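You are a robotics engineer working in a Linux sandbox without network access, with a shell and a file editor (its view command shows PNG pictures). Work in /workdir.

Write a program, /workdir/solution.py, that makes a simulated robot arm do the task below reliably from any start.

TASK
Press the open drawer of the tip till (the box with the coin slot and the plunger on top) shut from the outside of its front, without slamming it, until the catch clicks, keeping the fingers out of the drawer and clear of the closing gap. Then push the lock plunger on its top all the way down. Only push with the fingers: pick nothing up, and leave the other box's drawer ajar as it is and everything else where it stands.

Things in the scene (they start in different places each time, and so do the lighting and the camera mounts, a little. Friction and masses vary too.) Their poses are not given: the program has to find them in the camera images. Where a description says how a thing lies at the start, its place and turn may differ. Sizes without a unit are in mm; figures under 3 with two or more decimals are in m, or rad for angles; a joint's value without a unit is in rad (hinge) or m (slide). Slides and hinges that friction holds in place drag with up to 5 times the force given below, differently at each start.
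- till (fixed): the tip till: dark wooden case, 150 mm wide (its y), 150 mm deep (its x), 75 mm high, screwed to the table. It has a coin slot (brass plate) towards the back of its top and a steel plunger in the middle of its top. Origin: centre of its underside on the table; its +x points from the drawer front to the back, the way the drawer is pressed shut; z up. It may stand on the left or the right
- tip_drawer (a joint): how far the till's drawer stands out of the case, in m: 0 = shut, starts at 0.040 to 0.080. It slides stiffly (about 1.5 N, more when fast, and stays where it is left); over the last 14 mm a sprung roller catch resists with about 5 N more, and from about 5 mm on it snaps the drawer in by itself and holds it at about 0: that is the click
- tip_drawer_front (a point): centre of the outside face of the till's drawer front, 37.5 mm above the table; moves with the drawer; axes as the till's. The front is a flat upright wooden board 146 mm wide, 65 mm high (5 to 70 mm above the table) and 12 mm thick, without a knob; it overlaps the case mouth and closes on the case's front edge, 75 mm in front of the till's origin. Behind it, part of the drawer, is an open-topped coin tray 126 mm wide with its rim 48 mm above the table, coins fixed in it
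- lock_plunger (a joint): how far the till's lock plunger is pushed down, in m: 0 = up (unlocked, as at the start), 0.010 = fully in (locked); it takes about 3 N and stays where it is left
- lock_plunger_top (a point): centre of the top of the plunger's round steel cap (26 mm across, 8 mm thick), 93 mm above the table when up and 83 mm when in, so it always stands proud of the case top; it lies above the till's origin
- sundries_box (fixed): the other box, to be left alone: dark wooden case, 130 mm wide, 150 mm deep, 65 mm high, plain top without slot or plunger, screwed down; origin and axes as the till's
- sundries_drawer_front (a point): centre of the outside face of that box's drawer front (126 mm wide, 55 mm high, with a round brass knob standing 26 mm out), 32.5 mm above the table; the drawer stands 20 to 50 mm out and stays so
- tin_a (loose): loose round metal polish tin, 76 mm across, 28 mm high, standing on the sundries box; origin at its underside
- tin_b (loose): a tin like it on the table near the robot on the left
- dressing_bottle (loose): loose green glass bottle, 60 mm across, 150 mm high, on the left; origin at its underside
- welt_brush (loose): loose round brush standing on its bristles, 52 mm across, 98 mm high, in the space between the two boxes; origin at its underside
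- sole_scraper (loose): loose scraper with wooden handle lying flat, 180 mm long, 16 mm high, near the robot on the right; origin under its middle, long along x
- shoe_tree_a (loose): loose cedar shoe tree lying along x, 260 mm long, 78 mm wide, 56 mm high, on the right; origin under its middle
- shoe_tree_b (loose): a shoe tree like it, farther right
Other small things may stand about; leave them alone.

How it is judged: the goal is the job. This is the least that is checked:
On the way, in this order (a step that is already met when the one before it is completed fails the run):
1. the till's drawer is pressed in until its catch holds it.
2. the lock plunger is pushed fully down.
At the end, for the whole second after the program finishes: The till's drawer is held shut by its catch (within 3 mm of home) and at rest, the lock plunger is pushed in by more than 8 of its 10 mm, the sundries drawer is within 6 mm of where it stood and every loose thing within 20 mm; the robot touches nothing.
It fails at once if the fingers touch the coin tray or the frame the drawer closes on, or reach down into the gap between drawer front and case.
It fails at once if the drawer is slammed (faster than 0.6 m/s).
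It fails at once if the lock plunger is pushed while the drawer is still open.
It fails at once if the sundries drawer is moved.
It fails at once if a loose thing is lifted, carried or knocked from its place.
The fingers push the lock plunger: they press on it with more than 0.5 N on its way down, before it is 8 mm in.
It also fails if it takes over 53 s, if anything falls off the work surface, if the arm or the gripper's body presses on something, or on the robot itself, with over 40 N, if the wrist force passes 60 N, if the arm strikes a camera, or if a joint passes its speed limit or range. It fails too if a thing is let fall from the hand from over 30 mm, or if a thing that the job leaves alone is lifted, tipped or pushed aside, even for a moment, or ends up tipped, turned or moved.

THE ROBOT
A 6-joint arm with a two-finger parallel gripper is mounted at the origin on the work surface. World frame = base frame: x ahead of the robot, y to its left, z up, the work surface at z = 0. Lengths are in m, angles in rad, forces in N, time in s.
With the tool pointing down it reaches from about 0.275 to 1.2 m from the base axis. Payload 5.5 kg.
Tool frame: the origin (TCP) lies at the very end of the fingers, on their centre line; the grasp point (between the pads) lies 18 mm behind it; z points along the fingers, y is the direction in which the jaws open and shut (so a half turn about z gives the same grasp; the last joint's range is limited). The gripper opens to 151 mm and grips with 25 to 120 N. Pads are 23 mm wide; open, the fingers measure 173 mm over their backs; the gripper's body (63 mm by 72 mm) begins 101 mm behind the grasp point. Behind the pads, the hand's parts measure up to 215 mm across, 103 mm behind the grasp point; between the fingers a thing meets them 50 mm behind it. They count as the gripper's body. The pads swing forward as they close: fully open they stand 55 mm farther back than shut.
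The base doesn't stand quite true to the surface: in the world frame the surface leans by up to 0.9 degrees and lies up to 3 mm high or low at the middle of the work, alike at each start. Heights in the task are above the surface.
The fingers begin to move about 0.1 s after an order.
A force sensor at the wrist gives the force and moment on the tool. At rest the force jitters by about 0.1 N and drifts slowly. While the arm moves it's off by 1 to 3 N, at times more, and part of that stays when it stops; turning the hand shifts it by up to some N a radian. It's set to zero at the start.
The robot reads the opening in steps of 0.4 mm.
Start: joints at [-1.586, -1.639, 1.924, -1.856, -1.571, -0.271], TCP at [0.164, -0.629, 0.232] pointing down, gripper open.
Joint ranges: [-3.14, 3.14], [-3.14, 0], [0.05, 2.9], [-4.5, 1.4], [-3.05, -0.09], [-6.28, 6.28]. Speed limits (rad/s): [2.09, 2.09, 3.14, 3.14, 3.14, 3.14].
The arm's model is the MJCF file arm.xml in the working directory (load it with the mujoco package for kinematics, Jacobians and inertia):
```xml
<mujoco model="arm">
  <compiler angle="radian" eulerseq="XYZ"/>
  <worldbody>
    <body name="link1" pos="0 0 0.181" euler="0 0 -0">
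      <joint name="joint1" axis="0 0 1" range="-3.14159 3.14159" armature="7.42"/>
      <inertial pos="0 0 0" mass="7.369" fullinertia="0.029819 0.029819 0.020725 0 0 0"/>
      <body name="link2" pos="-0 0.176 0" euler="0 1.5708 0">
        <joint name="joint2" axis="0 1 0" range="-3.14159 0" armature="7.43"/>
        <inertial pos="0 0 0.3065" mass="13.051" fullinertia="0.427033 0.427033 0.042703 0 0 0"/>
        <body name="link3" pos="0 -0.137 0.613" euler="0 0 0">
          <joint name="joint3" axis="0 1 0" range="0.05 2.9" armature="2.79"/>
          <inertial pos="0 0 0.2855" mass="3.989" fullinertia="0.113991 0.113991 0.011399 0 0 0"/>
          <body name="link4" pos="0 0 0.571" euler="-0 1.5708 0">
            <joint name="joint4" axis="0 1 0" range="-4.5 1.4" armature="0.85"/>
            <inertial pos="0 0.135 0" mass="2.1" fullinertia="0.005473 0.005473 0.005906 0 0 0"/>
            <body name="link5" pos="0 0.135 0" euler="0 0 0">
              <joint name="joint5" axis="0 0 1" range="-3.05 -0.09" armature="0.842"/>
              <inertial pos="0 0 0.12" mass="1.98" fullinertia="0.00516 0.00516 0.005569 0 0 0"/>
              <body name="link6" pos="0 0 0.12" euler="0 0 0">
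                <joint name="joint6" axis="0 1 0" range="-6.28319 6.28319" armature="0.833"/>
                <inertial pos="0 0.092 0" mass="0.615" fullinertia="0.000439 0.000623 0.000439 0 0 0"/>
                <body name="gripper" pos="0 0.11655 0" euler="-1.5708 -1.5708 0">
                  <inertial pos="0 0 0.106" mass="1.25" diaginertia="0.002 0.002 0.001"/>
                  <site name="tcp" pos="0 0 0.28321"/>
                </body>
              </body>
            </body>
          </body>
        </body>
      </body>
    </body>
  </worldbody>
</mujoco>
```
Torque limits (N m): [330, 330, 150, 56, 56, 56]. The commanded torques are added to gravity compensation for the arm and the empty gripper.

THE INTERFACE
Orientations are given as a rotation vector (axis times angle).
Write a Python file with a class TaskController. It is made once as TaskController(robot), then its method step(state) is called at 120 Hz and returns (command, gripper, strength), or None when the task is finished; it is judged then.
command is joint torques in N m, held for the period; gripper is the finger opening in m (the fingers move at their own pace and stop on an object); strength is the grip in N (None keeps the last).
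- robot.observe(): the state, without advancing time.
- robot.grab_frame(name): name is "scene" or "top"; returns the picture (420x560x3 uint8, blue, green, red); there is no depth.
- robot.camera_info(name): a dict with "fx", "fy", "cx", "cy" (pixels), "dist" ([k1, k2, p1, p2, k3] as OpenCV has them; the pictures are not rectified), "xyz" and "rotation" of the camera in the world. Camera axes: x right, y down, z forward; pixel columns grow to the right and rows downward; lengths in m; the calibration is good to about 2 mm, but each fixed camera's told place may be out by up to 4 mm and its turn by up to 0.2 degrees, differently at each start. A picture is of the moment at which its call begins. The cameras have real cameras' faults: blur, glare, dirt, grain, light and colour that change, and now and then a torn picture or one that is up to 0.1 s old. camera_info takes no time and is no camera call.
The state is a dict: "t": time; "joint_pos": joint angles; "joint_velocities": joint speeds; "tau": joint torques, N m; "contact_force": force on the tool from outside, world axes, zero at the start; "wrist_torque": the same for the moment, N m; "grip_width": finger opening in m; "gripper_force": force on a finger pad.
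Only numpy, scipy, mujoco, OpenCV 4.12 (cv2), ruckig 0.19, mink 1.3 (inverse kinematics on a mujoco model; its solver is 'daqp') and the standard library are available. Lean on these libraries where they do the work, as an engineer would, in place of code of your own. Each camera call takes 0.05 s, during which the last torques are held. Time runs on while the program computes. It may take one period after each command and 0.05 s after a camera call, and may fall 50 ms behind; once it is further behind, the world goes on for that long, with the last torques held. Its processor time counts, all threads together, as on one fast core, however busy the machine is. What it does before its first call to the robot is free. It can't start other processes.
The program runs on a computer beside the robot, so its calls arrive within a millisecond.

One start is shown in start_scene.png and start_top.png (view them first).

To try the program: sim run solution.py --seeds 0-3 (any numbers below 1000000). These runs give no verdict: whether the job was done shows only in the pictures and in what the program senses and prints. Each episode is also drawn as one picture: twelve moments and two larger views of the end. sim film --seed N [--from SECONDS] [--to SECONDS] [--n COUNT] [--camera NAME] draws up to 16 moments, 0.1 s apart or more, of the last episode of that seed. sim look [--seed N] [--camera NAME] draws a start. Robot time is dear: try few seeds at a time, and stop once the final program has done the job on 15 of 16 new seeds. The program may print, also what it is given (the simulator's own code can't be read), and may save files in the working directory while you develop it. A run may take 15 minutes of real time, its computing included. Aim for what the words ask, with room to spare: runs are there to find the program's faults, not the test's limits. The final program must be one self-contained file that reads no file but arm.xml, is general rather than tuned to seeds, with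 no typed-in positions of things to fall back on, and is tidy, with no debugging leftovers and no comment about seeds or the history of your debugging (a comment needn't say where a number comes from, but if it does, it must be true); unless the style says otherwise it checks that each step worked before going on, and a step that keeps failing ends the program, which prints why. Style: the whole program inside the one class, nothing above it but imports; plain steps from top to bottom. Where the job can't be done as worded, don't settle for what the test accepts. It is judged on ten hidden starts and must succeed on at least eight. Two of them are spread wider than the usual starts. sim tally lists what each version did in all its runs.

View /workdir/start_scene.png

View /workdir/start_top.png

```bash
cd /workdir; ls -la; cat arm.xml | head -5; sim --help; sim run --help; sim look --help; nproc
```

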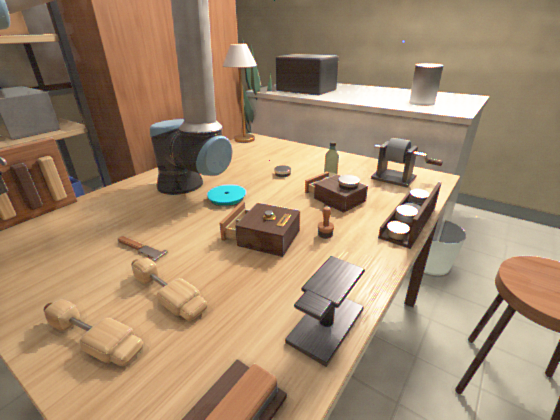

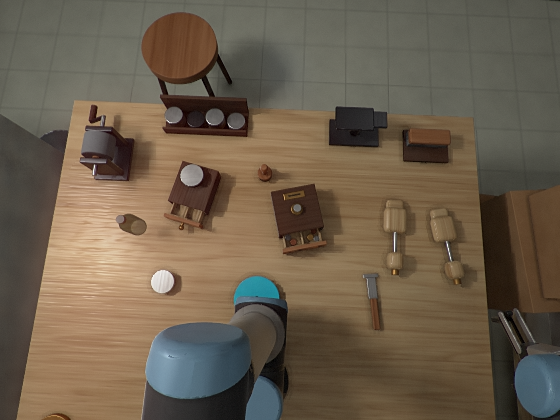

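```text
total 648
drwxr-xr-x  3 agent agent   4096 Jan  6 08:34 .
drwxr-xr-x 23 root  root    4096 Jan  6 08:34 ..
-rw-r--r--  1 agent agent   1917 Jan  1  1970 arm.xml
drwxr-xr-x  2 agent agent   4096 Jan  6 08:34 pics
-rw-r--r--  1 agent agent 361440 Jan  1  1970 start_scene.png
-rw-r--r--  1 agent agent 282192 Jan  1  1970 start_top.png
<mujoco model="arm">
  <compiler angle="radian" eulerseq="XYZ"/>
  <worldbody>
    <body name="link1" pos="0 0 0.181" euler="0 0 -0">
      <joint name="joint1" axis="0 0 1" range="-3.14159 3.14159" armature="7.42"/>
usage: sim [-h] {run,look,film,tally} ...

positional arguments:
  {run,look,film,tally}

options:
  -h, --help            show this help message and exit
usage: sim run [-h] [--seeds SEEDS] [--film] program

positional arguments:
  program

options:
  -h, --help     show this help message and exit
  --seeds SEEDS
  --film
usage: sim look [-h] [--seed SEED] [--camera CAMERA]

options:
  -h, --help       show this help message and exit
  --seed SEED
  --camera CAMERA
4
```

```bash
cd /workdir; sim look --seed 1; sim look --seed 2 --camera top; ls pics; sim film --help; sim tally; python -c "import matplotlib; print(matplotlib.__version__)"
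```

```text
picture: /workdir/pics/look_1.png
picture: /workdir/pics/look_2.png
look_1.png
look_2.png
usage: sim film [-h] [--seed SEED] [--from START] [--to STOP] [--n N]
                [--camera CAMERA]

options:
  -h, --help       show this help message and exit
  --seed SEED
  --from START
  --to STOP
  --n N
  --camera CAMERA
no runs yet
Traceback (most recent call last):
  File "<string>", line 1, in <module>
    import matplotlib; print(matplotlib.__version__)
    ^^^^^^^^^^^^^^^^^
ModuleNotFoundError: No module named 'matplotlib'
```

View /workdir/pics/look_1.png

View /workdir/pics/look_2.png

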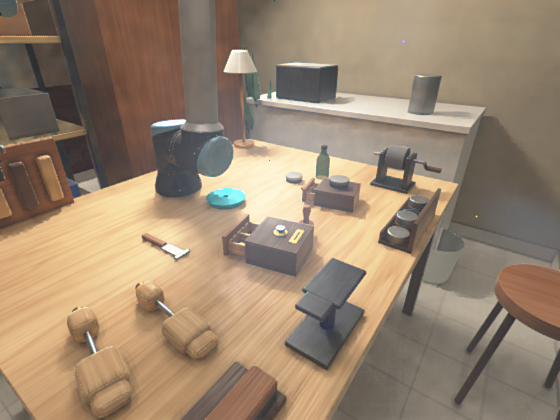

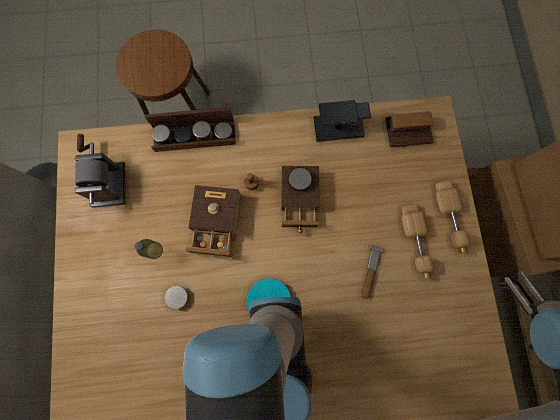

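```bash
cd /workdir; mkdir -p data; cat > capture.py <<'E'
import numpy as np, pickle, os, glob
class TaskController:
    def __init__(s, robot): s.r=robot
    def step(s, st):
        d={'info':{n:s.r.camera_info(n) for n in('top','scene')},'top':[],'scene':[],'st':st}
        for i in range(5):
            for n in('top','scene'): d[n].append(s.r.grab_frame(n))
        k=len(glob.glob('/workdir/data/*.pkl'))
        import time
        name='/workdir/data/c_%.5f.pkl'%abs(d['info']['top']['xyz'][0])
        pickle.dump(d,open(name,'wb')); print(name,d['info'],st)
        return None
E
time sim run capture.py --seeds 0-3; ls data
```

```text
seed 0: ran (1.8 s)
  peaks (forces smoothed over 0.04 s; joint_speed as a share of its limit): {'wrist_N': 0.5, 'joint_speed': 0.0}
  printed:
    /workdir/data/c_0.29875.pkl {'top': {'fx': 361.2816666666667, 'fy': 361.2816666666667, 'cx': 279.5, 'cy': 209.5, 'dist': array([-0.,  0.,  0.,  0.,  0.]), 'xyz': array([ 0.29874803, -0.05892905,  1.23968876]), 'rotation': array([-2.07722002,  2.12965601, -0.21324622])}, 'scene': {'fx': 321.71999999999997, 'fy': 321.71999999999997, 'cx': 279.5, 'cy': 209.5, 'dist': array([0., 0., 0., 0., 0.]), 'xyz': array([ 1.05889174, -0.75019329,  0.58356468]), 'rotation': array([-2.00795018, -0.66539171,  0.36905209])}} {'t': 0.0, 'joint_pos': array([-1.58599733, -1.6383419 ,  1.92516329, -1.85598815, -1.57079909,
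           -0.27100588]), 'joint_velocities': array([ 1.33562599e-03, -7.72599505e-04, -2.69227346e-03, -1.11157916e-03,
           -2.22402137e-03, -8.82180138e-05]), 'tau': array([-5.38616619e-01, -3.94919390e+01, -4.73623604e+01, -4.56290013e+00,
           -1.14499132e-02,  1.46947659e-03]), 'contact_force': array([0., 0., 0.]), 'wrist_torque': array([-4.32450013e-05, -6.08470984e-04,  3.68070426e-04]), 'gripper_force': 0.0, 'grip_width': 0.150875}
seed 1: ran (1.8 s)
  peaks (forces smoothed over 0.04 s; joint_speed as a share of its limit): {'wrist_N': 0.5, 'joint_speed': 0.0}
  printed:
    /workdir/data/c_0.28364.pkl {'top': {'fx': 361.2816666666667, 'fy': 361.2816666666667, 'cx': 279.5, 'cy': 209.5, 'dist': array([-0.,  0.,  0.,  0.,  0.]), 'xyz': array([ 0.28363764, -0.049382  ,  1.26239987]), 'rotation': array([-2.05348653,  2.14084846, -0.21578726])}, 'scene': {'fx': 321.71999999999997, 'fy': 321.71999999999997, 'cx': 279.5, 'cy': 209.5, 'dist': array([0., 0., 0., 0., 0.]), 'xyz': array([ 1.06094562, -0.77175483,  0.54685257]), 'rotation': array([-1.96997161, -0.6422848 ,  0.36578677])}} {'t': 0.0, 'joint_pos': array([-1.58599459, -1.63833939,  1.92515946, -1.85599088, -1.57079832,
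           -0.27099863]), 'joint_velocities': array([-0.00050146,  0.00052242, -0.00230045, -0.0001165 ,  0.00288801,
            0.00222976]), 'tau': array([-5.37716416e-01, -3.94973826e+01, -4.73603058e+01, -4.56228364e+00,
           -6.86267724e-03,  3.67472861e-03]), 'contact_force': array([0., 0., 0.]), 'wrist_torque': array([0.00705252, 0.00470141, 0.00265747]), 'gripper_force': 0.0, 'grip_width': 0.150875}
seed 2: ran (1.8 s)
  peaks (forces smoothed over 0.04 s; joint_speed as a share of its limit): {'wrist_N': 0.5, 'joint_speed': 0.0}
  printed:
    /workdir/data/c_0.29330.pkl {'top': {'fx': 361.2816666666667, 'fy': 361.2816666666667, 'cx': 279.5, 'cy': 209.5, 'dist': array([-0.,  0.,  0.,  0.,  0.]), 'xyz': array([ 0.29330276, -0.03150839,  1.26572143]), 'rotation': array([-1.9983939 ,  2.21190511, -0.2306632 ])}, 'scene': {'fx': 321.71999999999997, 'fy': 321.71999999999997, 'cx': 279.5, 'cy': 209.5, 'dist': array([0., 0., 0., 0., 0.]), 'xyz': array([ 1.07888282, -0.74550246,  0.57144057]), 'rotation': array([-2.01158153, -0.6574025 ,  0.39807546])}} {'t': 0.0, 'joint_pos': array([-1.58599089, -1.6383393 ,  1.92516122, -1.8559884 , -1.5708013 ,
           -0.27099643]), 'joint_velocities': array([-0.00083274, -0.00113621,  0.00165745,  0.00095256,  0.00160078,
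           -0.00204161]), 'tau': array([-5.38601706e-01, -3.95010418e+01, -4.73625226e+01, -4.56298288e+00,
           -1.10732396e-02, -3.18125968e-03]), 'contact_force': array([0., 0., 0.]), 'wrist_torque': array([-0.00010826,  0.00102458,  0.00077263]), 'gripper_force': 0.0, 'grip_width': 0.150875}
seed 3: ran (1.8 s)
  peaks (forces smoothed over 0.04 s; joint_speed as a share of its limit): {'wrist_N': 0.5, 'joint_speed': 0.0}
  printed:
    /workdir/data/c_0.30656.pkl {'top': {'fx': 361.2816666666667, 'fy': 361.2816666666667, 'cx': 279.5, 'cy': 209.5, 'dist': array([-0.,  0.,  0.,  0.,  0.]), 'xyz': array([ 0.30656089, -0.04844611,  1.26689728]), 'rotation': array([-2.1359599 ,  2.0910017 , -0.17715708])}, 'scene': {'fx': 321.71999999999997, 'fy': 321.71999999999997, 'cx': 279.5, 'cy': 209.5, 'dist': array([0., 0., 0., 0., 0.]), 'xyz': array([ 1.07745233, -0.7614072 ,  0.57237612]), 'rotation': array([-2.00373205, -0.66616802,  0.38041952])}} {'t': 0.0, 'joint_pos': array([-1.58599355, -1.63833979,  1.92515849, -1.85598871, -1.57079463,
           -0.27100008]), 'joint_velocities': array([-0.00127024,  0.00138145,  0.00025882,  0.00148138, -0.00053373,
           -0.00141775]), 'tau': array([-5.42076125e-01, -3.95071896e+01, -4.73634579e+01, -4.55832564e+00,
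           -9.11433144e-03, -7.86313829e-04]), 'contact_force': array([0., 0., 0.]), 'wrist_torque': array([-0.00555206,  0.00086961,  0.00423248]), 'gripper_force': 0.0, 'grip_width': 0.150875}
4 run
c_0.28364.pkl
c_0.29330.pkl
c_0.29875.pkl
c_0.30656.pkl

real	0m5.347s
user	0m0.020s
sys	0m0.008s
```

```bash
cd /workdir; mv data/c_0.29875.pkl data/00.pkl; mv data/c_0.28364.pkl data/01.pkl; mv data/c_0.29330.pkl data/02.pkl; mv data/c_0.30656.pkl data/03.pkl
sim run capture.py --seeds 4-23 | grep -oE "^seed [0-9]+|/workdir/data/c_[0-9.]+pkl" | paste - - | while read a s f; do mv $f data/$(printf %02d $s).pkl; done; ls data
cat > view.py <<'E'
import pickle,glob,cv2,numpy as np
from scipy.spatial.transform import Rotation as R
def proj(ci,P):
    p=(P-ci['xyz'])@R.from_rotvec(ci['rotation']).as_matrix()
    return np.stack([ci['fx']*p[...,0]/p[...,2]+ci['cx'],ci['fy']*p[...,1]/p[...,2]+ci['cy']],-1)
T=[];S=[]
for f in sorted(glob.glob('data/*.pkl')):
    d=pickle.load(open(f,'rb'))
    x,y=np.meshgrid(np.arange(.9,.2,-.002),np.arange(.5,-.4,-.002),indexing='ij')
    uv=proj(d['info']['top'],np.stack([x,y,x*0+.07],-1)).astype('f4')
    im=np.median(d['top'],0).astype('u1')
    t=cv2.remap(im,uv[...,0],uv[...,1],cv2.INTER_CUBIC); cv2.putText(t,f[5:7],(5,20),0,.7,(0,255,0),2); T.append(t)
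    S.append(cv2.resize(np.median(d['scene'],0).astype('u1')[130:305,190:415],None,fx=2,fy=2,interpolation=cv2.INTER_CUBIC))
for n,L in(('T',T),('S',S)):
  for h in (0,1):
    cv2.imwrite(f'pics/{n}{h}.png',np.vstack([np.hstack(L[i:i+4]) for i in range(h*12,h*12+12,4)]))
E
python view.py
```

View /workdir/pics/T0.png

View /workdir/pics/T1.png

View /workdir/pics/S0.png

```text
00.pkl
01.pkl
02.pkl
03.pkl
04.pkl
05.pkl
06.pkl
07.pkl
08.pkl
09.pkl
10.pkl
11.pkl
12.pkl
13.pkl
14.pkl
15.pkl
16.pkl
17.pkl
18.pkl
19.pkl
20.pkl
21.pkl
22.pkl
23.pkl
```

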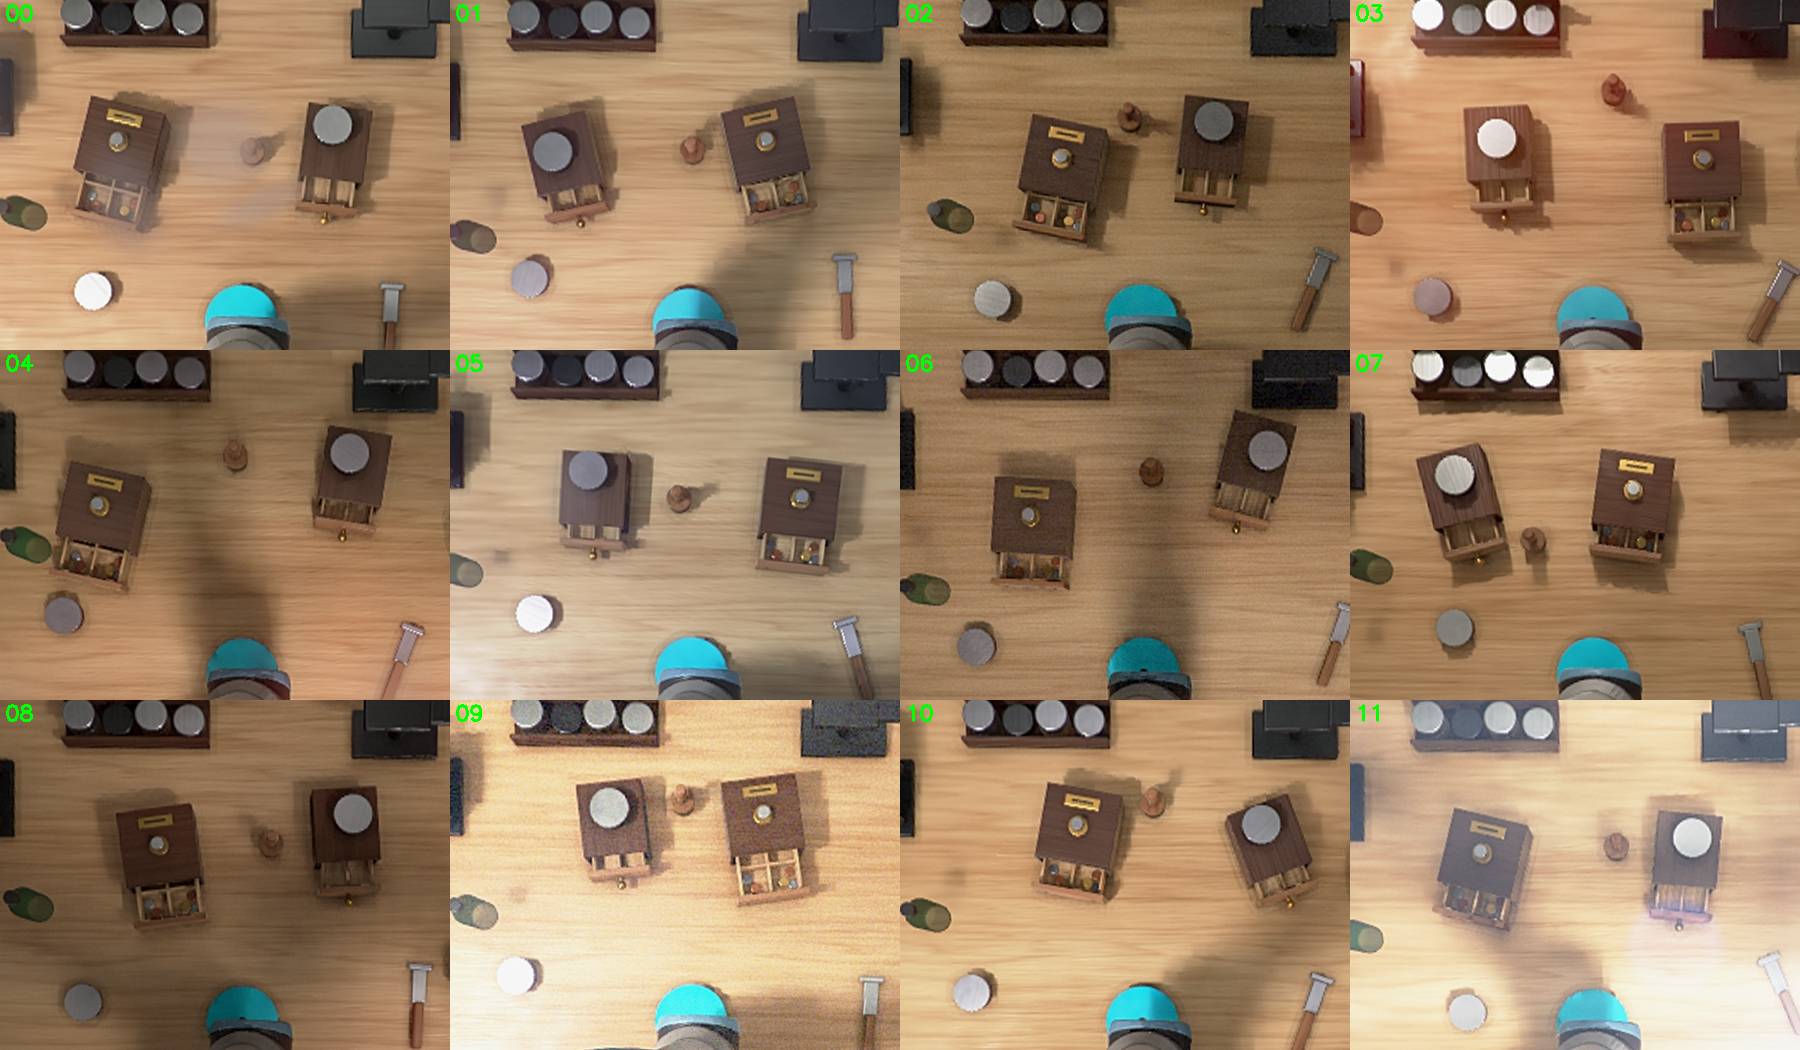

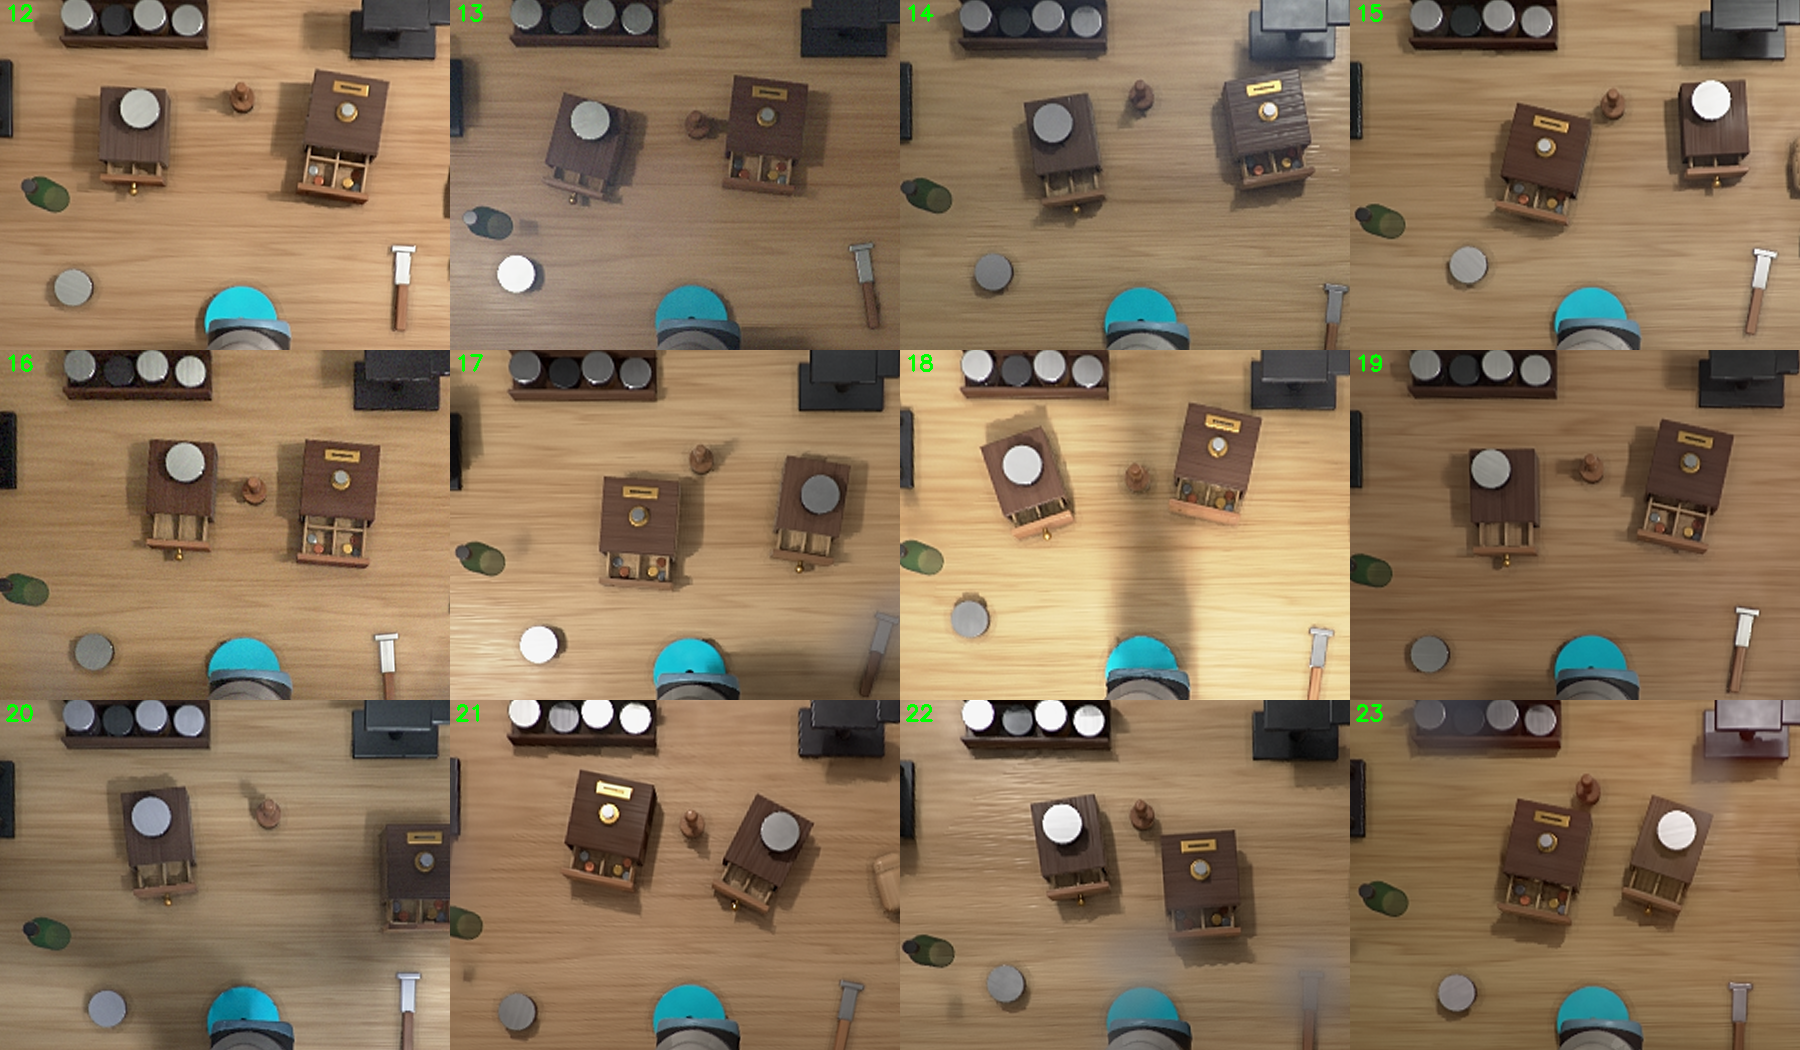

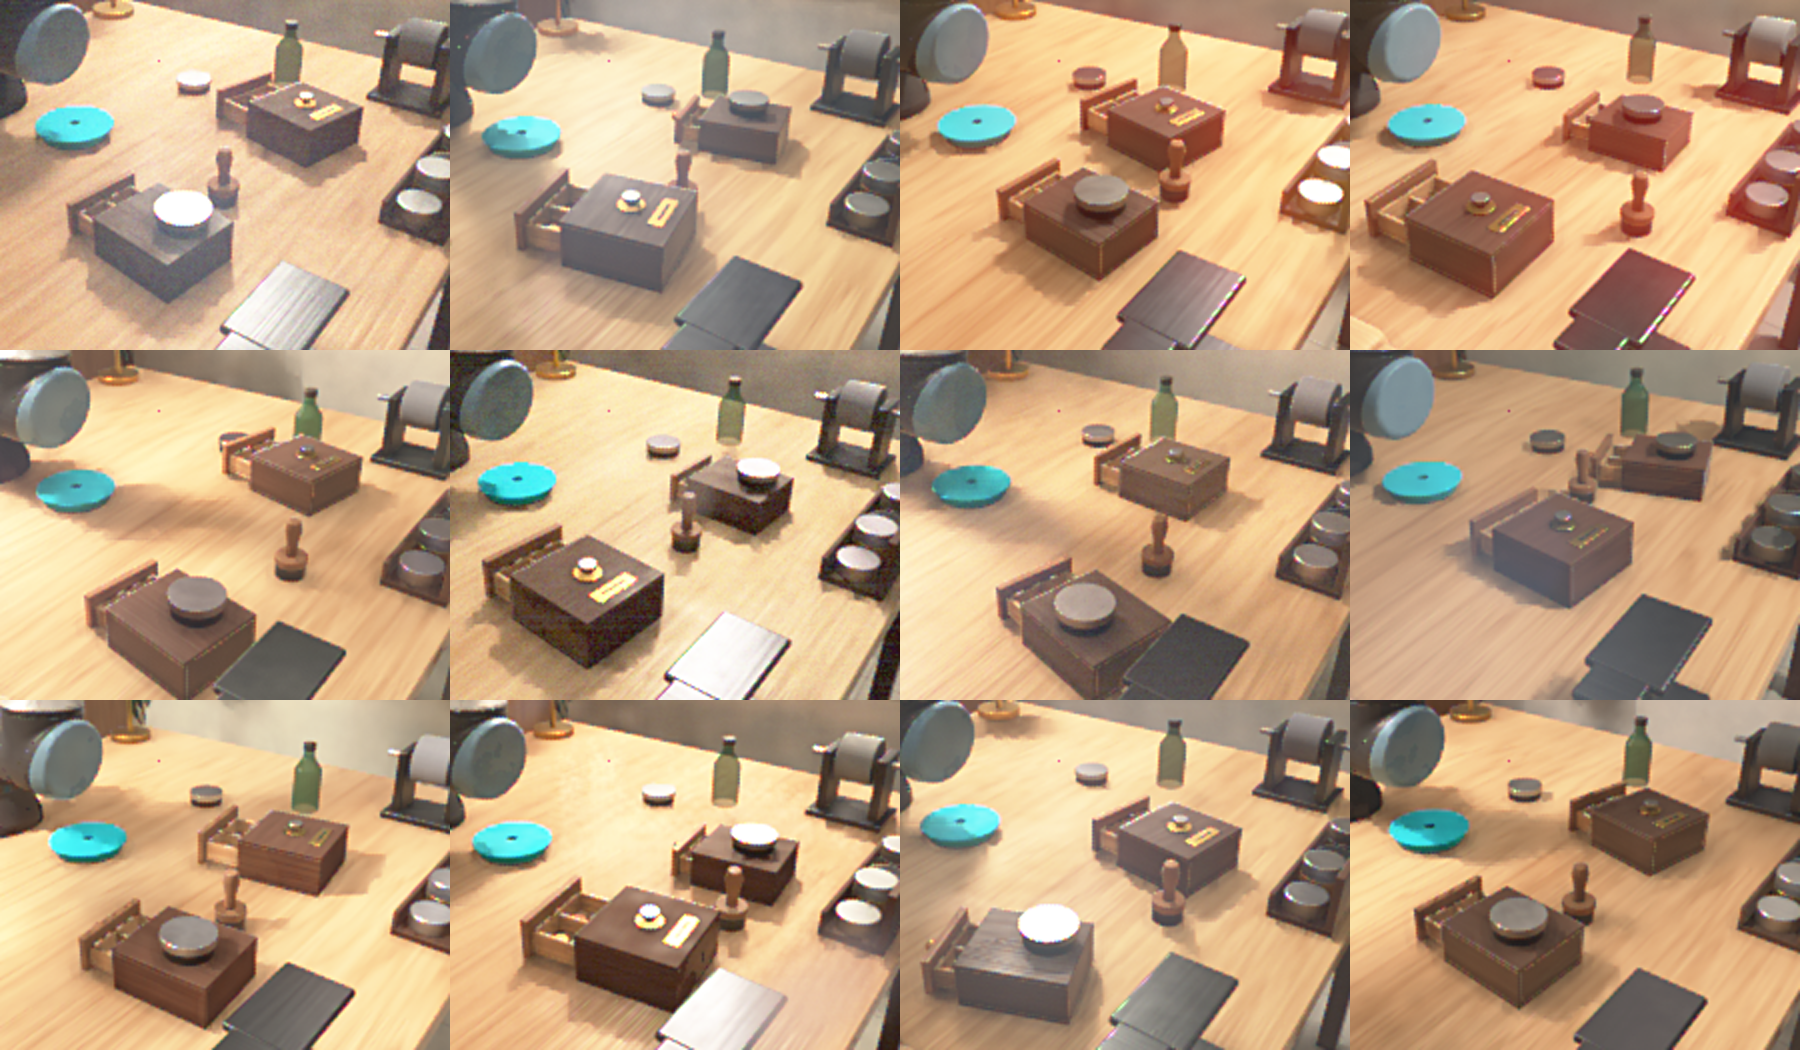

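```bash
cd /workdir; cat > z.py <<'E'
import pickle,cv2,numpy as np
from scipy.spatial.transform import Rotation as R
def proj(ci,P):
    p=(P-ci['xyz'])@R.from_rotvec(ci['rotation']).as_matrix()
    return np.stack([ci['fx']*p[...,0]/p[...,2]+ci['cx'],ci['fy']*p[...,1]/p[...,2]+ci['cy']],-1)
rows=[]
for s,(px,py,yaw) in {3:(353,160,2),16:(340,130,-4),22:(300,170,4)}.items():
    d=pickle.load(open(f'data/{s:02d}.pkl','rb')); c=np.array([.9-.002*py,.5-.002*px]); a=np.radians(yaw)
    u,v=np.meshgrid(np.arange(.1,-.2,-.0005),np.arange(.1,-.1,-.0005),indexing='ij')
    P=np.stack([c[0]+u*np.cos(a)-v*np.sin(a),c[1]+u*np.sin(a)+v*np.cos(a),u*0+.075],-1)
    r=[]
    for n in('top','scene'):
        uv=proj(d['info'][n],P).astype('f4'); r.append(cv2.remap(np.mean(d[n],0).astype('u1'),uv[...,0],uv[...,1],cv2.INTER_CUBIC))
    rows.append(np.vstack(r))
cv2.imwrite('pics/z.png',np.hstack(rows))
E
python z.py
cat > probe.py <<'E'
import numpy as np, mujoco, cv2, pickle
from scipy.spatial.transform import Rotation as R
class TaskController:
    def __init__(s, robot):
        s.r=robot; s.m=mujoco.MjModel.from_xml_path('arm.xml'); s.d=mujoco.MjData(s.m); s.g=s.run(); s.log=[]
    def fk(s,q):
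        s.d.qpos[:]=q; mujoco.mj_forward(s.m,s.d); return s.d.site_xpos[0].copy(), s.d.site_xmat[0].reshape(3,3).copy()
    def ik(s,p,Rm,q):
        for i in range(50):
            a,b=s.fk(q); J=np.zeros((6,6)); mujoco.mj_jacSite(s.m,s.d,J[:3],J[3:],0)
            q=q+.4*np.linalg.solve(J,np.r_[p-a,R.from_matrix(Rm@b.T).as_rotvec()])
        return q
    def go(s,q1,T,hold=.5):
        q0=s.q; t0=s.st['t']
        while s.st['t']-t0<T+hold:
            u=min((s.st['t']-t0)/T,1); D=q1-q0
            q=q0+D*(10*u**3-15*u**4+6*u**5); v=D*(30*u**2-60*u**3+30*u**4)/T; a=D*(60*u-180*u**2+120*u**3)/T**2
            s.d.qvel[:]=v; s.fk(s.st['joint_pos']); M=np.zeros((6,6)); mujoco.mj_fullM(s.m,M,s.d.qM) if hasattr(s.d,'qM') else mujoco.mj_fullM(s.m,s.d,M)
            b=s.d.qfrc_bias.copy(); s.d.qvel[:]=0; s.fk(s.st['joint_pos']); b-=s.d.qfrc_bias
            fb=M@(900*(q-s.st['joint_pos'])+50*(v-s.st['joint_velocities']))
            s.log.append(np.r_[s.st['t'],q,v,s.st['joint_pos'],s.st['joint_velocities'],fb,s.st['contact_force'],s.st['grip_width']])
            yield M@a+b+fb
        s.q=q1
    def run(s):
        s.q=s.st['joint_pos'].copy(); print(s.fk(s.q))
        ims=[]
        for k,a in enumerate((np.radians(35),np.radians(-55))):
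            Rm=R.from_euler('z',a).as_matrix()@np.array([[-1,0,0],[0,1,0],[0,0,-1.]])
            if k==0: Rm0=Rm
            q=s.ik(np.array([.75,-.53,.27]),Rm,s.q); print(q)
            yield from s.go(q,2.5)
            ims.append(s.r.grab_frame('scene'))
        cv2.imwrite('pics/hand.png',cv2.resize(np.hstack([i[:300,100:460] for i in ims]),None,fx=2.5,fy=2.5,interpolation=cv2.INTER_CUBIC))
        pickle.dump((ims,s.r.camera_info('scene'),np.array(s.log)),open('probe.pkl','wb'))
    def step(s, st):
        s.st=st; t=next(s.g,None)
        return None if t is None else (t,0.,40)
E
python -c "import mujoco;print(mujoco.__version__, mujoco.mj_fullM.__doc__)"; sim run probe.py --seeds 3
```

View /workdir/pics/z.png

View /workdir/pics/hand.png

```text
3.10.0 mj_fullM(m: mujoco._structs.MjModel, d: mujoco._structs.MjData, dst: typing.Annotated[numpy.typing.NDArray[numpy.float64], "[m, n]", "flags.writeable", "flags.c_contiguous"]) -> None

Convert sparse inertia matrix into full (i.e. dense) matrix.

seed 3: stopped at 0.00 s: the program stopped with an error, or used up its computing time (0.0 s)
  peaks (forces smoothed over 0.04 s; joint_speed as a share of its limit): {'wrist_N': 0.0, 'joint_speed': 0.0}
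  printed:
    Traceback (most recent call last):
      File "/workdir/probe.py", line 36, in step
        s.st=st; t=next(s.g,None)
                   ~~~~^^^^^^^^^^
      File "/workdir/probe.py", line 31, in run
        yield from s.go(q,2.5)
      File "/workdir/probe.py", line 18, in go
        s.d.qvel[:]=v; s.fk(s.st['joint_pos']); M=np.zeros((6,6)); mujoco.mj_fullM(s.m,M,s.d.qM) if hasattr(s.d,'qM') else mujoco.mj_fullM(s.m,s.d,M)
                                                                   ~~~~~~~~~~~~~~~^^^^^^^^^^^^^^
    TypeError: mj_fullM(): incompatible function arguments. The following argument types are supported:
        1. (m: mujoco._structs.MjModel, d: mujoco._structs.MjData, dst: typing.Annotated[numpy.typing.NDArray[numpy.float64], "[m, n]", "flags.writeable", "flags.c_contiguous"]) -> None
    
    Invoked with: <mujoco._structs.MjModel object at 0x7fe615ebe6f0>, array([[0., 0., 0., 0., 0., 0.],
           [0., 0., 0., 0., 0., 0.],
           [0., 0., 0., 0., 0., 0.],
           [0., 0., 0., 0., 0., 0.],
           [0., 0., 0., 0., 0., 0.],
           [0., 0., 0., 0., 0., 0.]]), array([ 1.04605482e+01,  1.35650306e+01, -1.19217844e+00,  5.91619808e+00,
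            1.93763304e+00,  2.38047088e-01,  9.85556019e-01,  4.42152485e-01,
            2.17881480e-01,  5.83806307e-02,  9.17123988e-01, -1.20141607e-08,
           -6.68724766e-08, -6.26305249e-08,  2.09543108e-01,  8.34623000e-01,
           -2.99790988e-08,  1.10659831e-07,  1.85991924e-07, -1.00778661e-07,
           -1.62299779e-03])
    (array([ 0.16447181, -0.62822192,  0.23110765]), array([[ 2.53025787e-01, -9.67459534e-01,  2.29720562e-05],
           [-9.67458255e-01, -2.53025414e-01,  1.63251172e-03],
           [-1.57357651e-03, -4.35292068e-04, -9.99998667e-01]]))
    [-0.80580495 -1.20891352  1.35750653 -1.71940031 -1.57079689  1.72492614]
1 run
```

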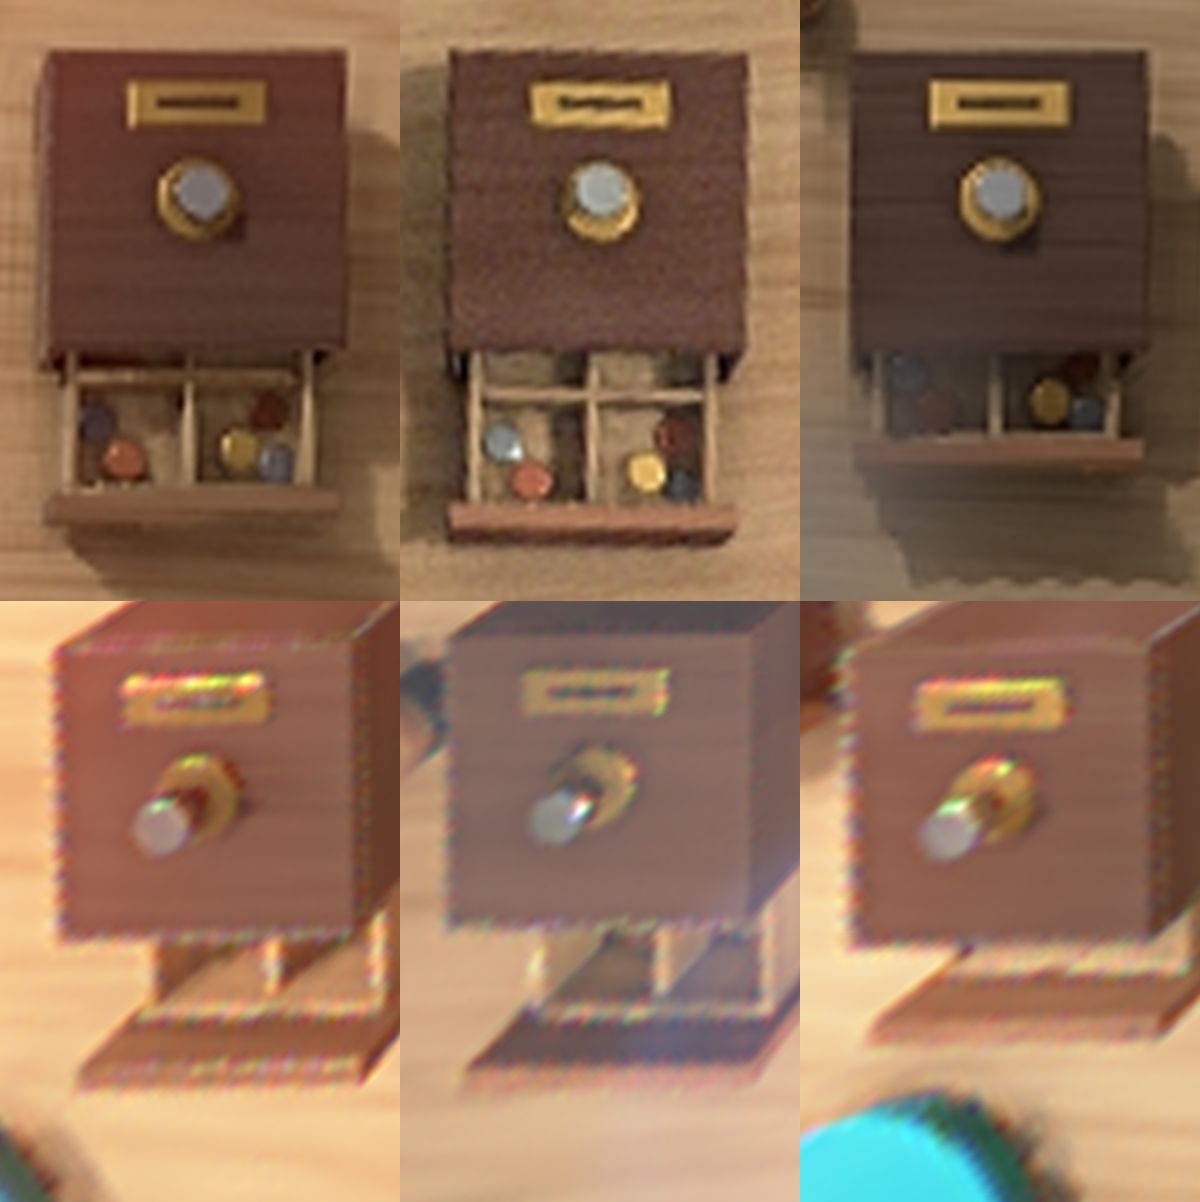

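```text
The path /workdir/pics/hand.png does not exist. Please provide a valid path.
```

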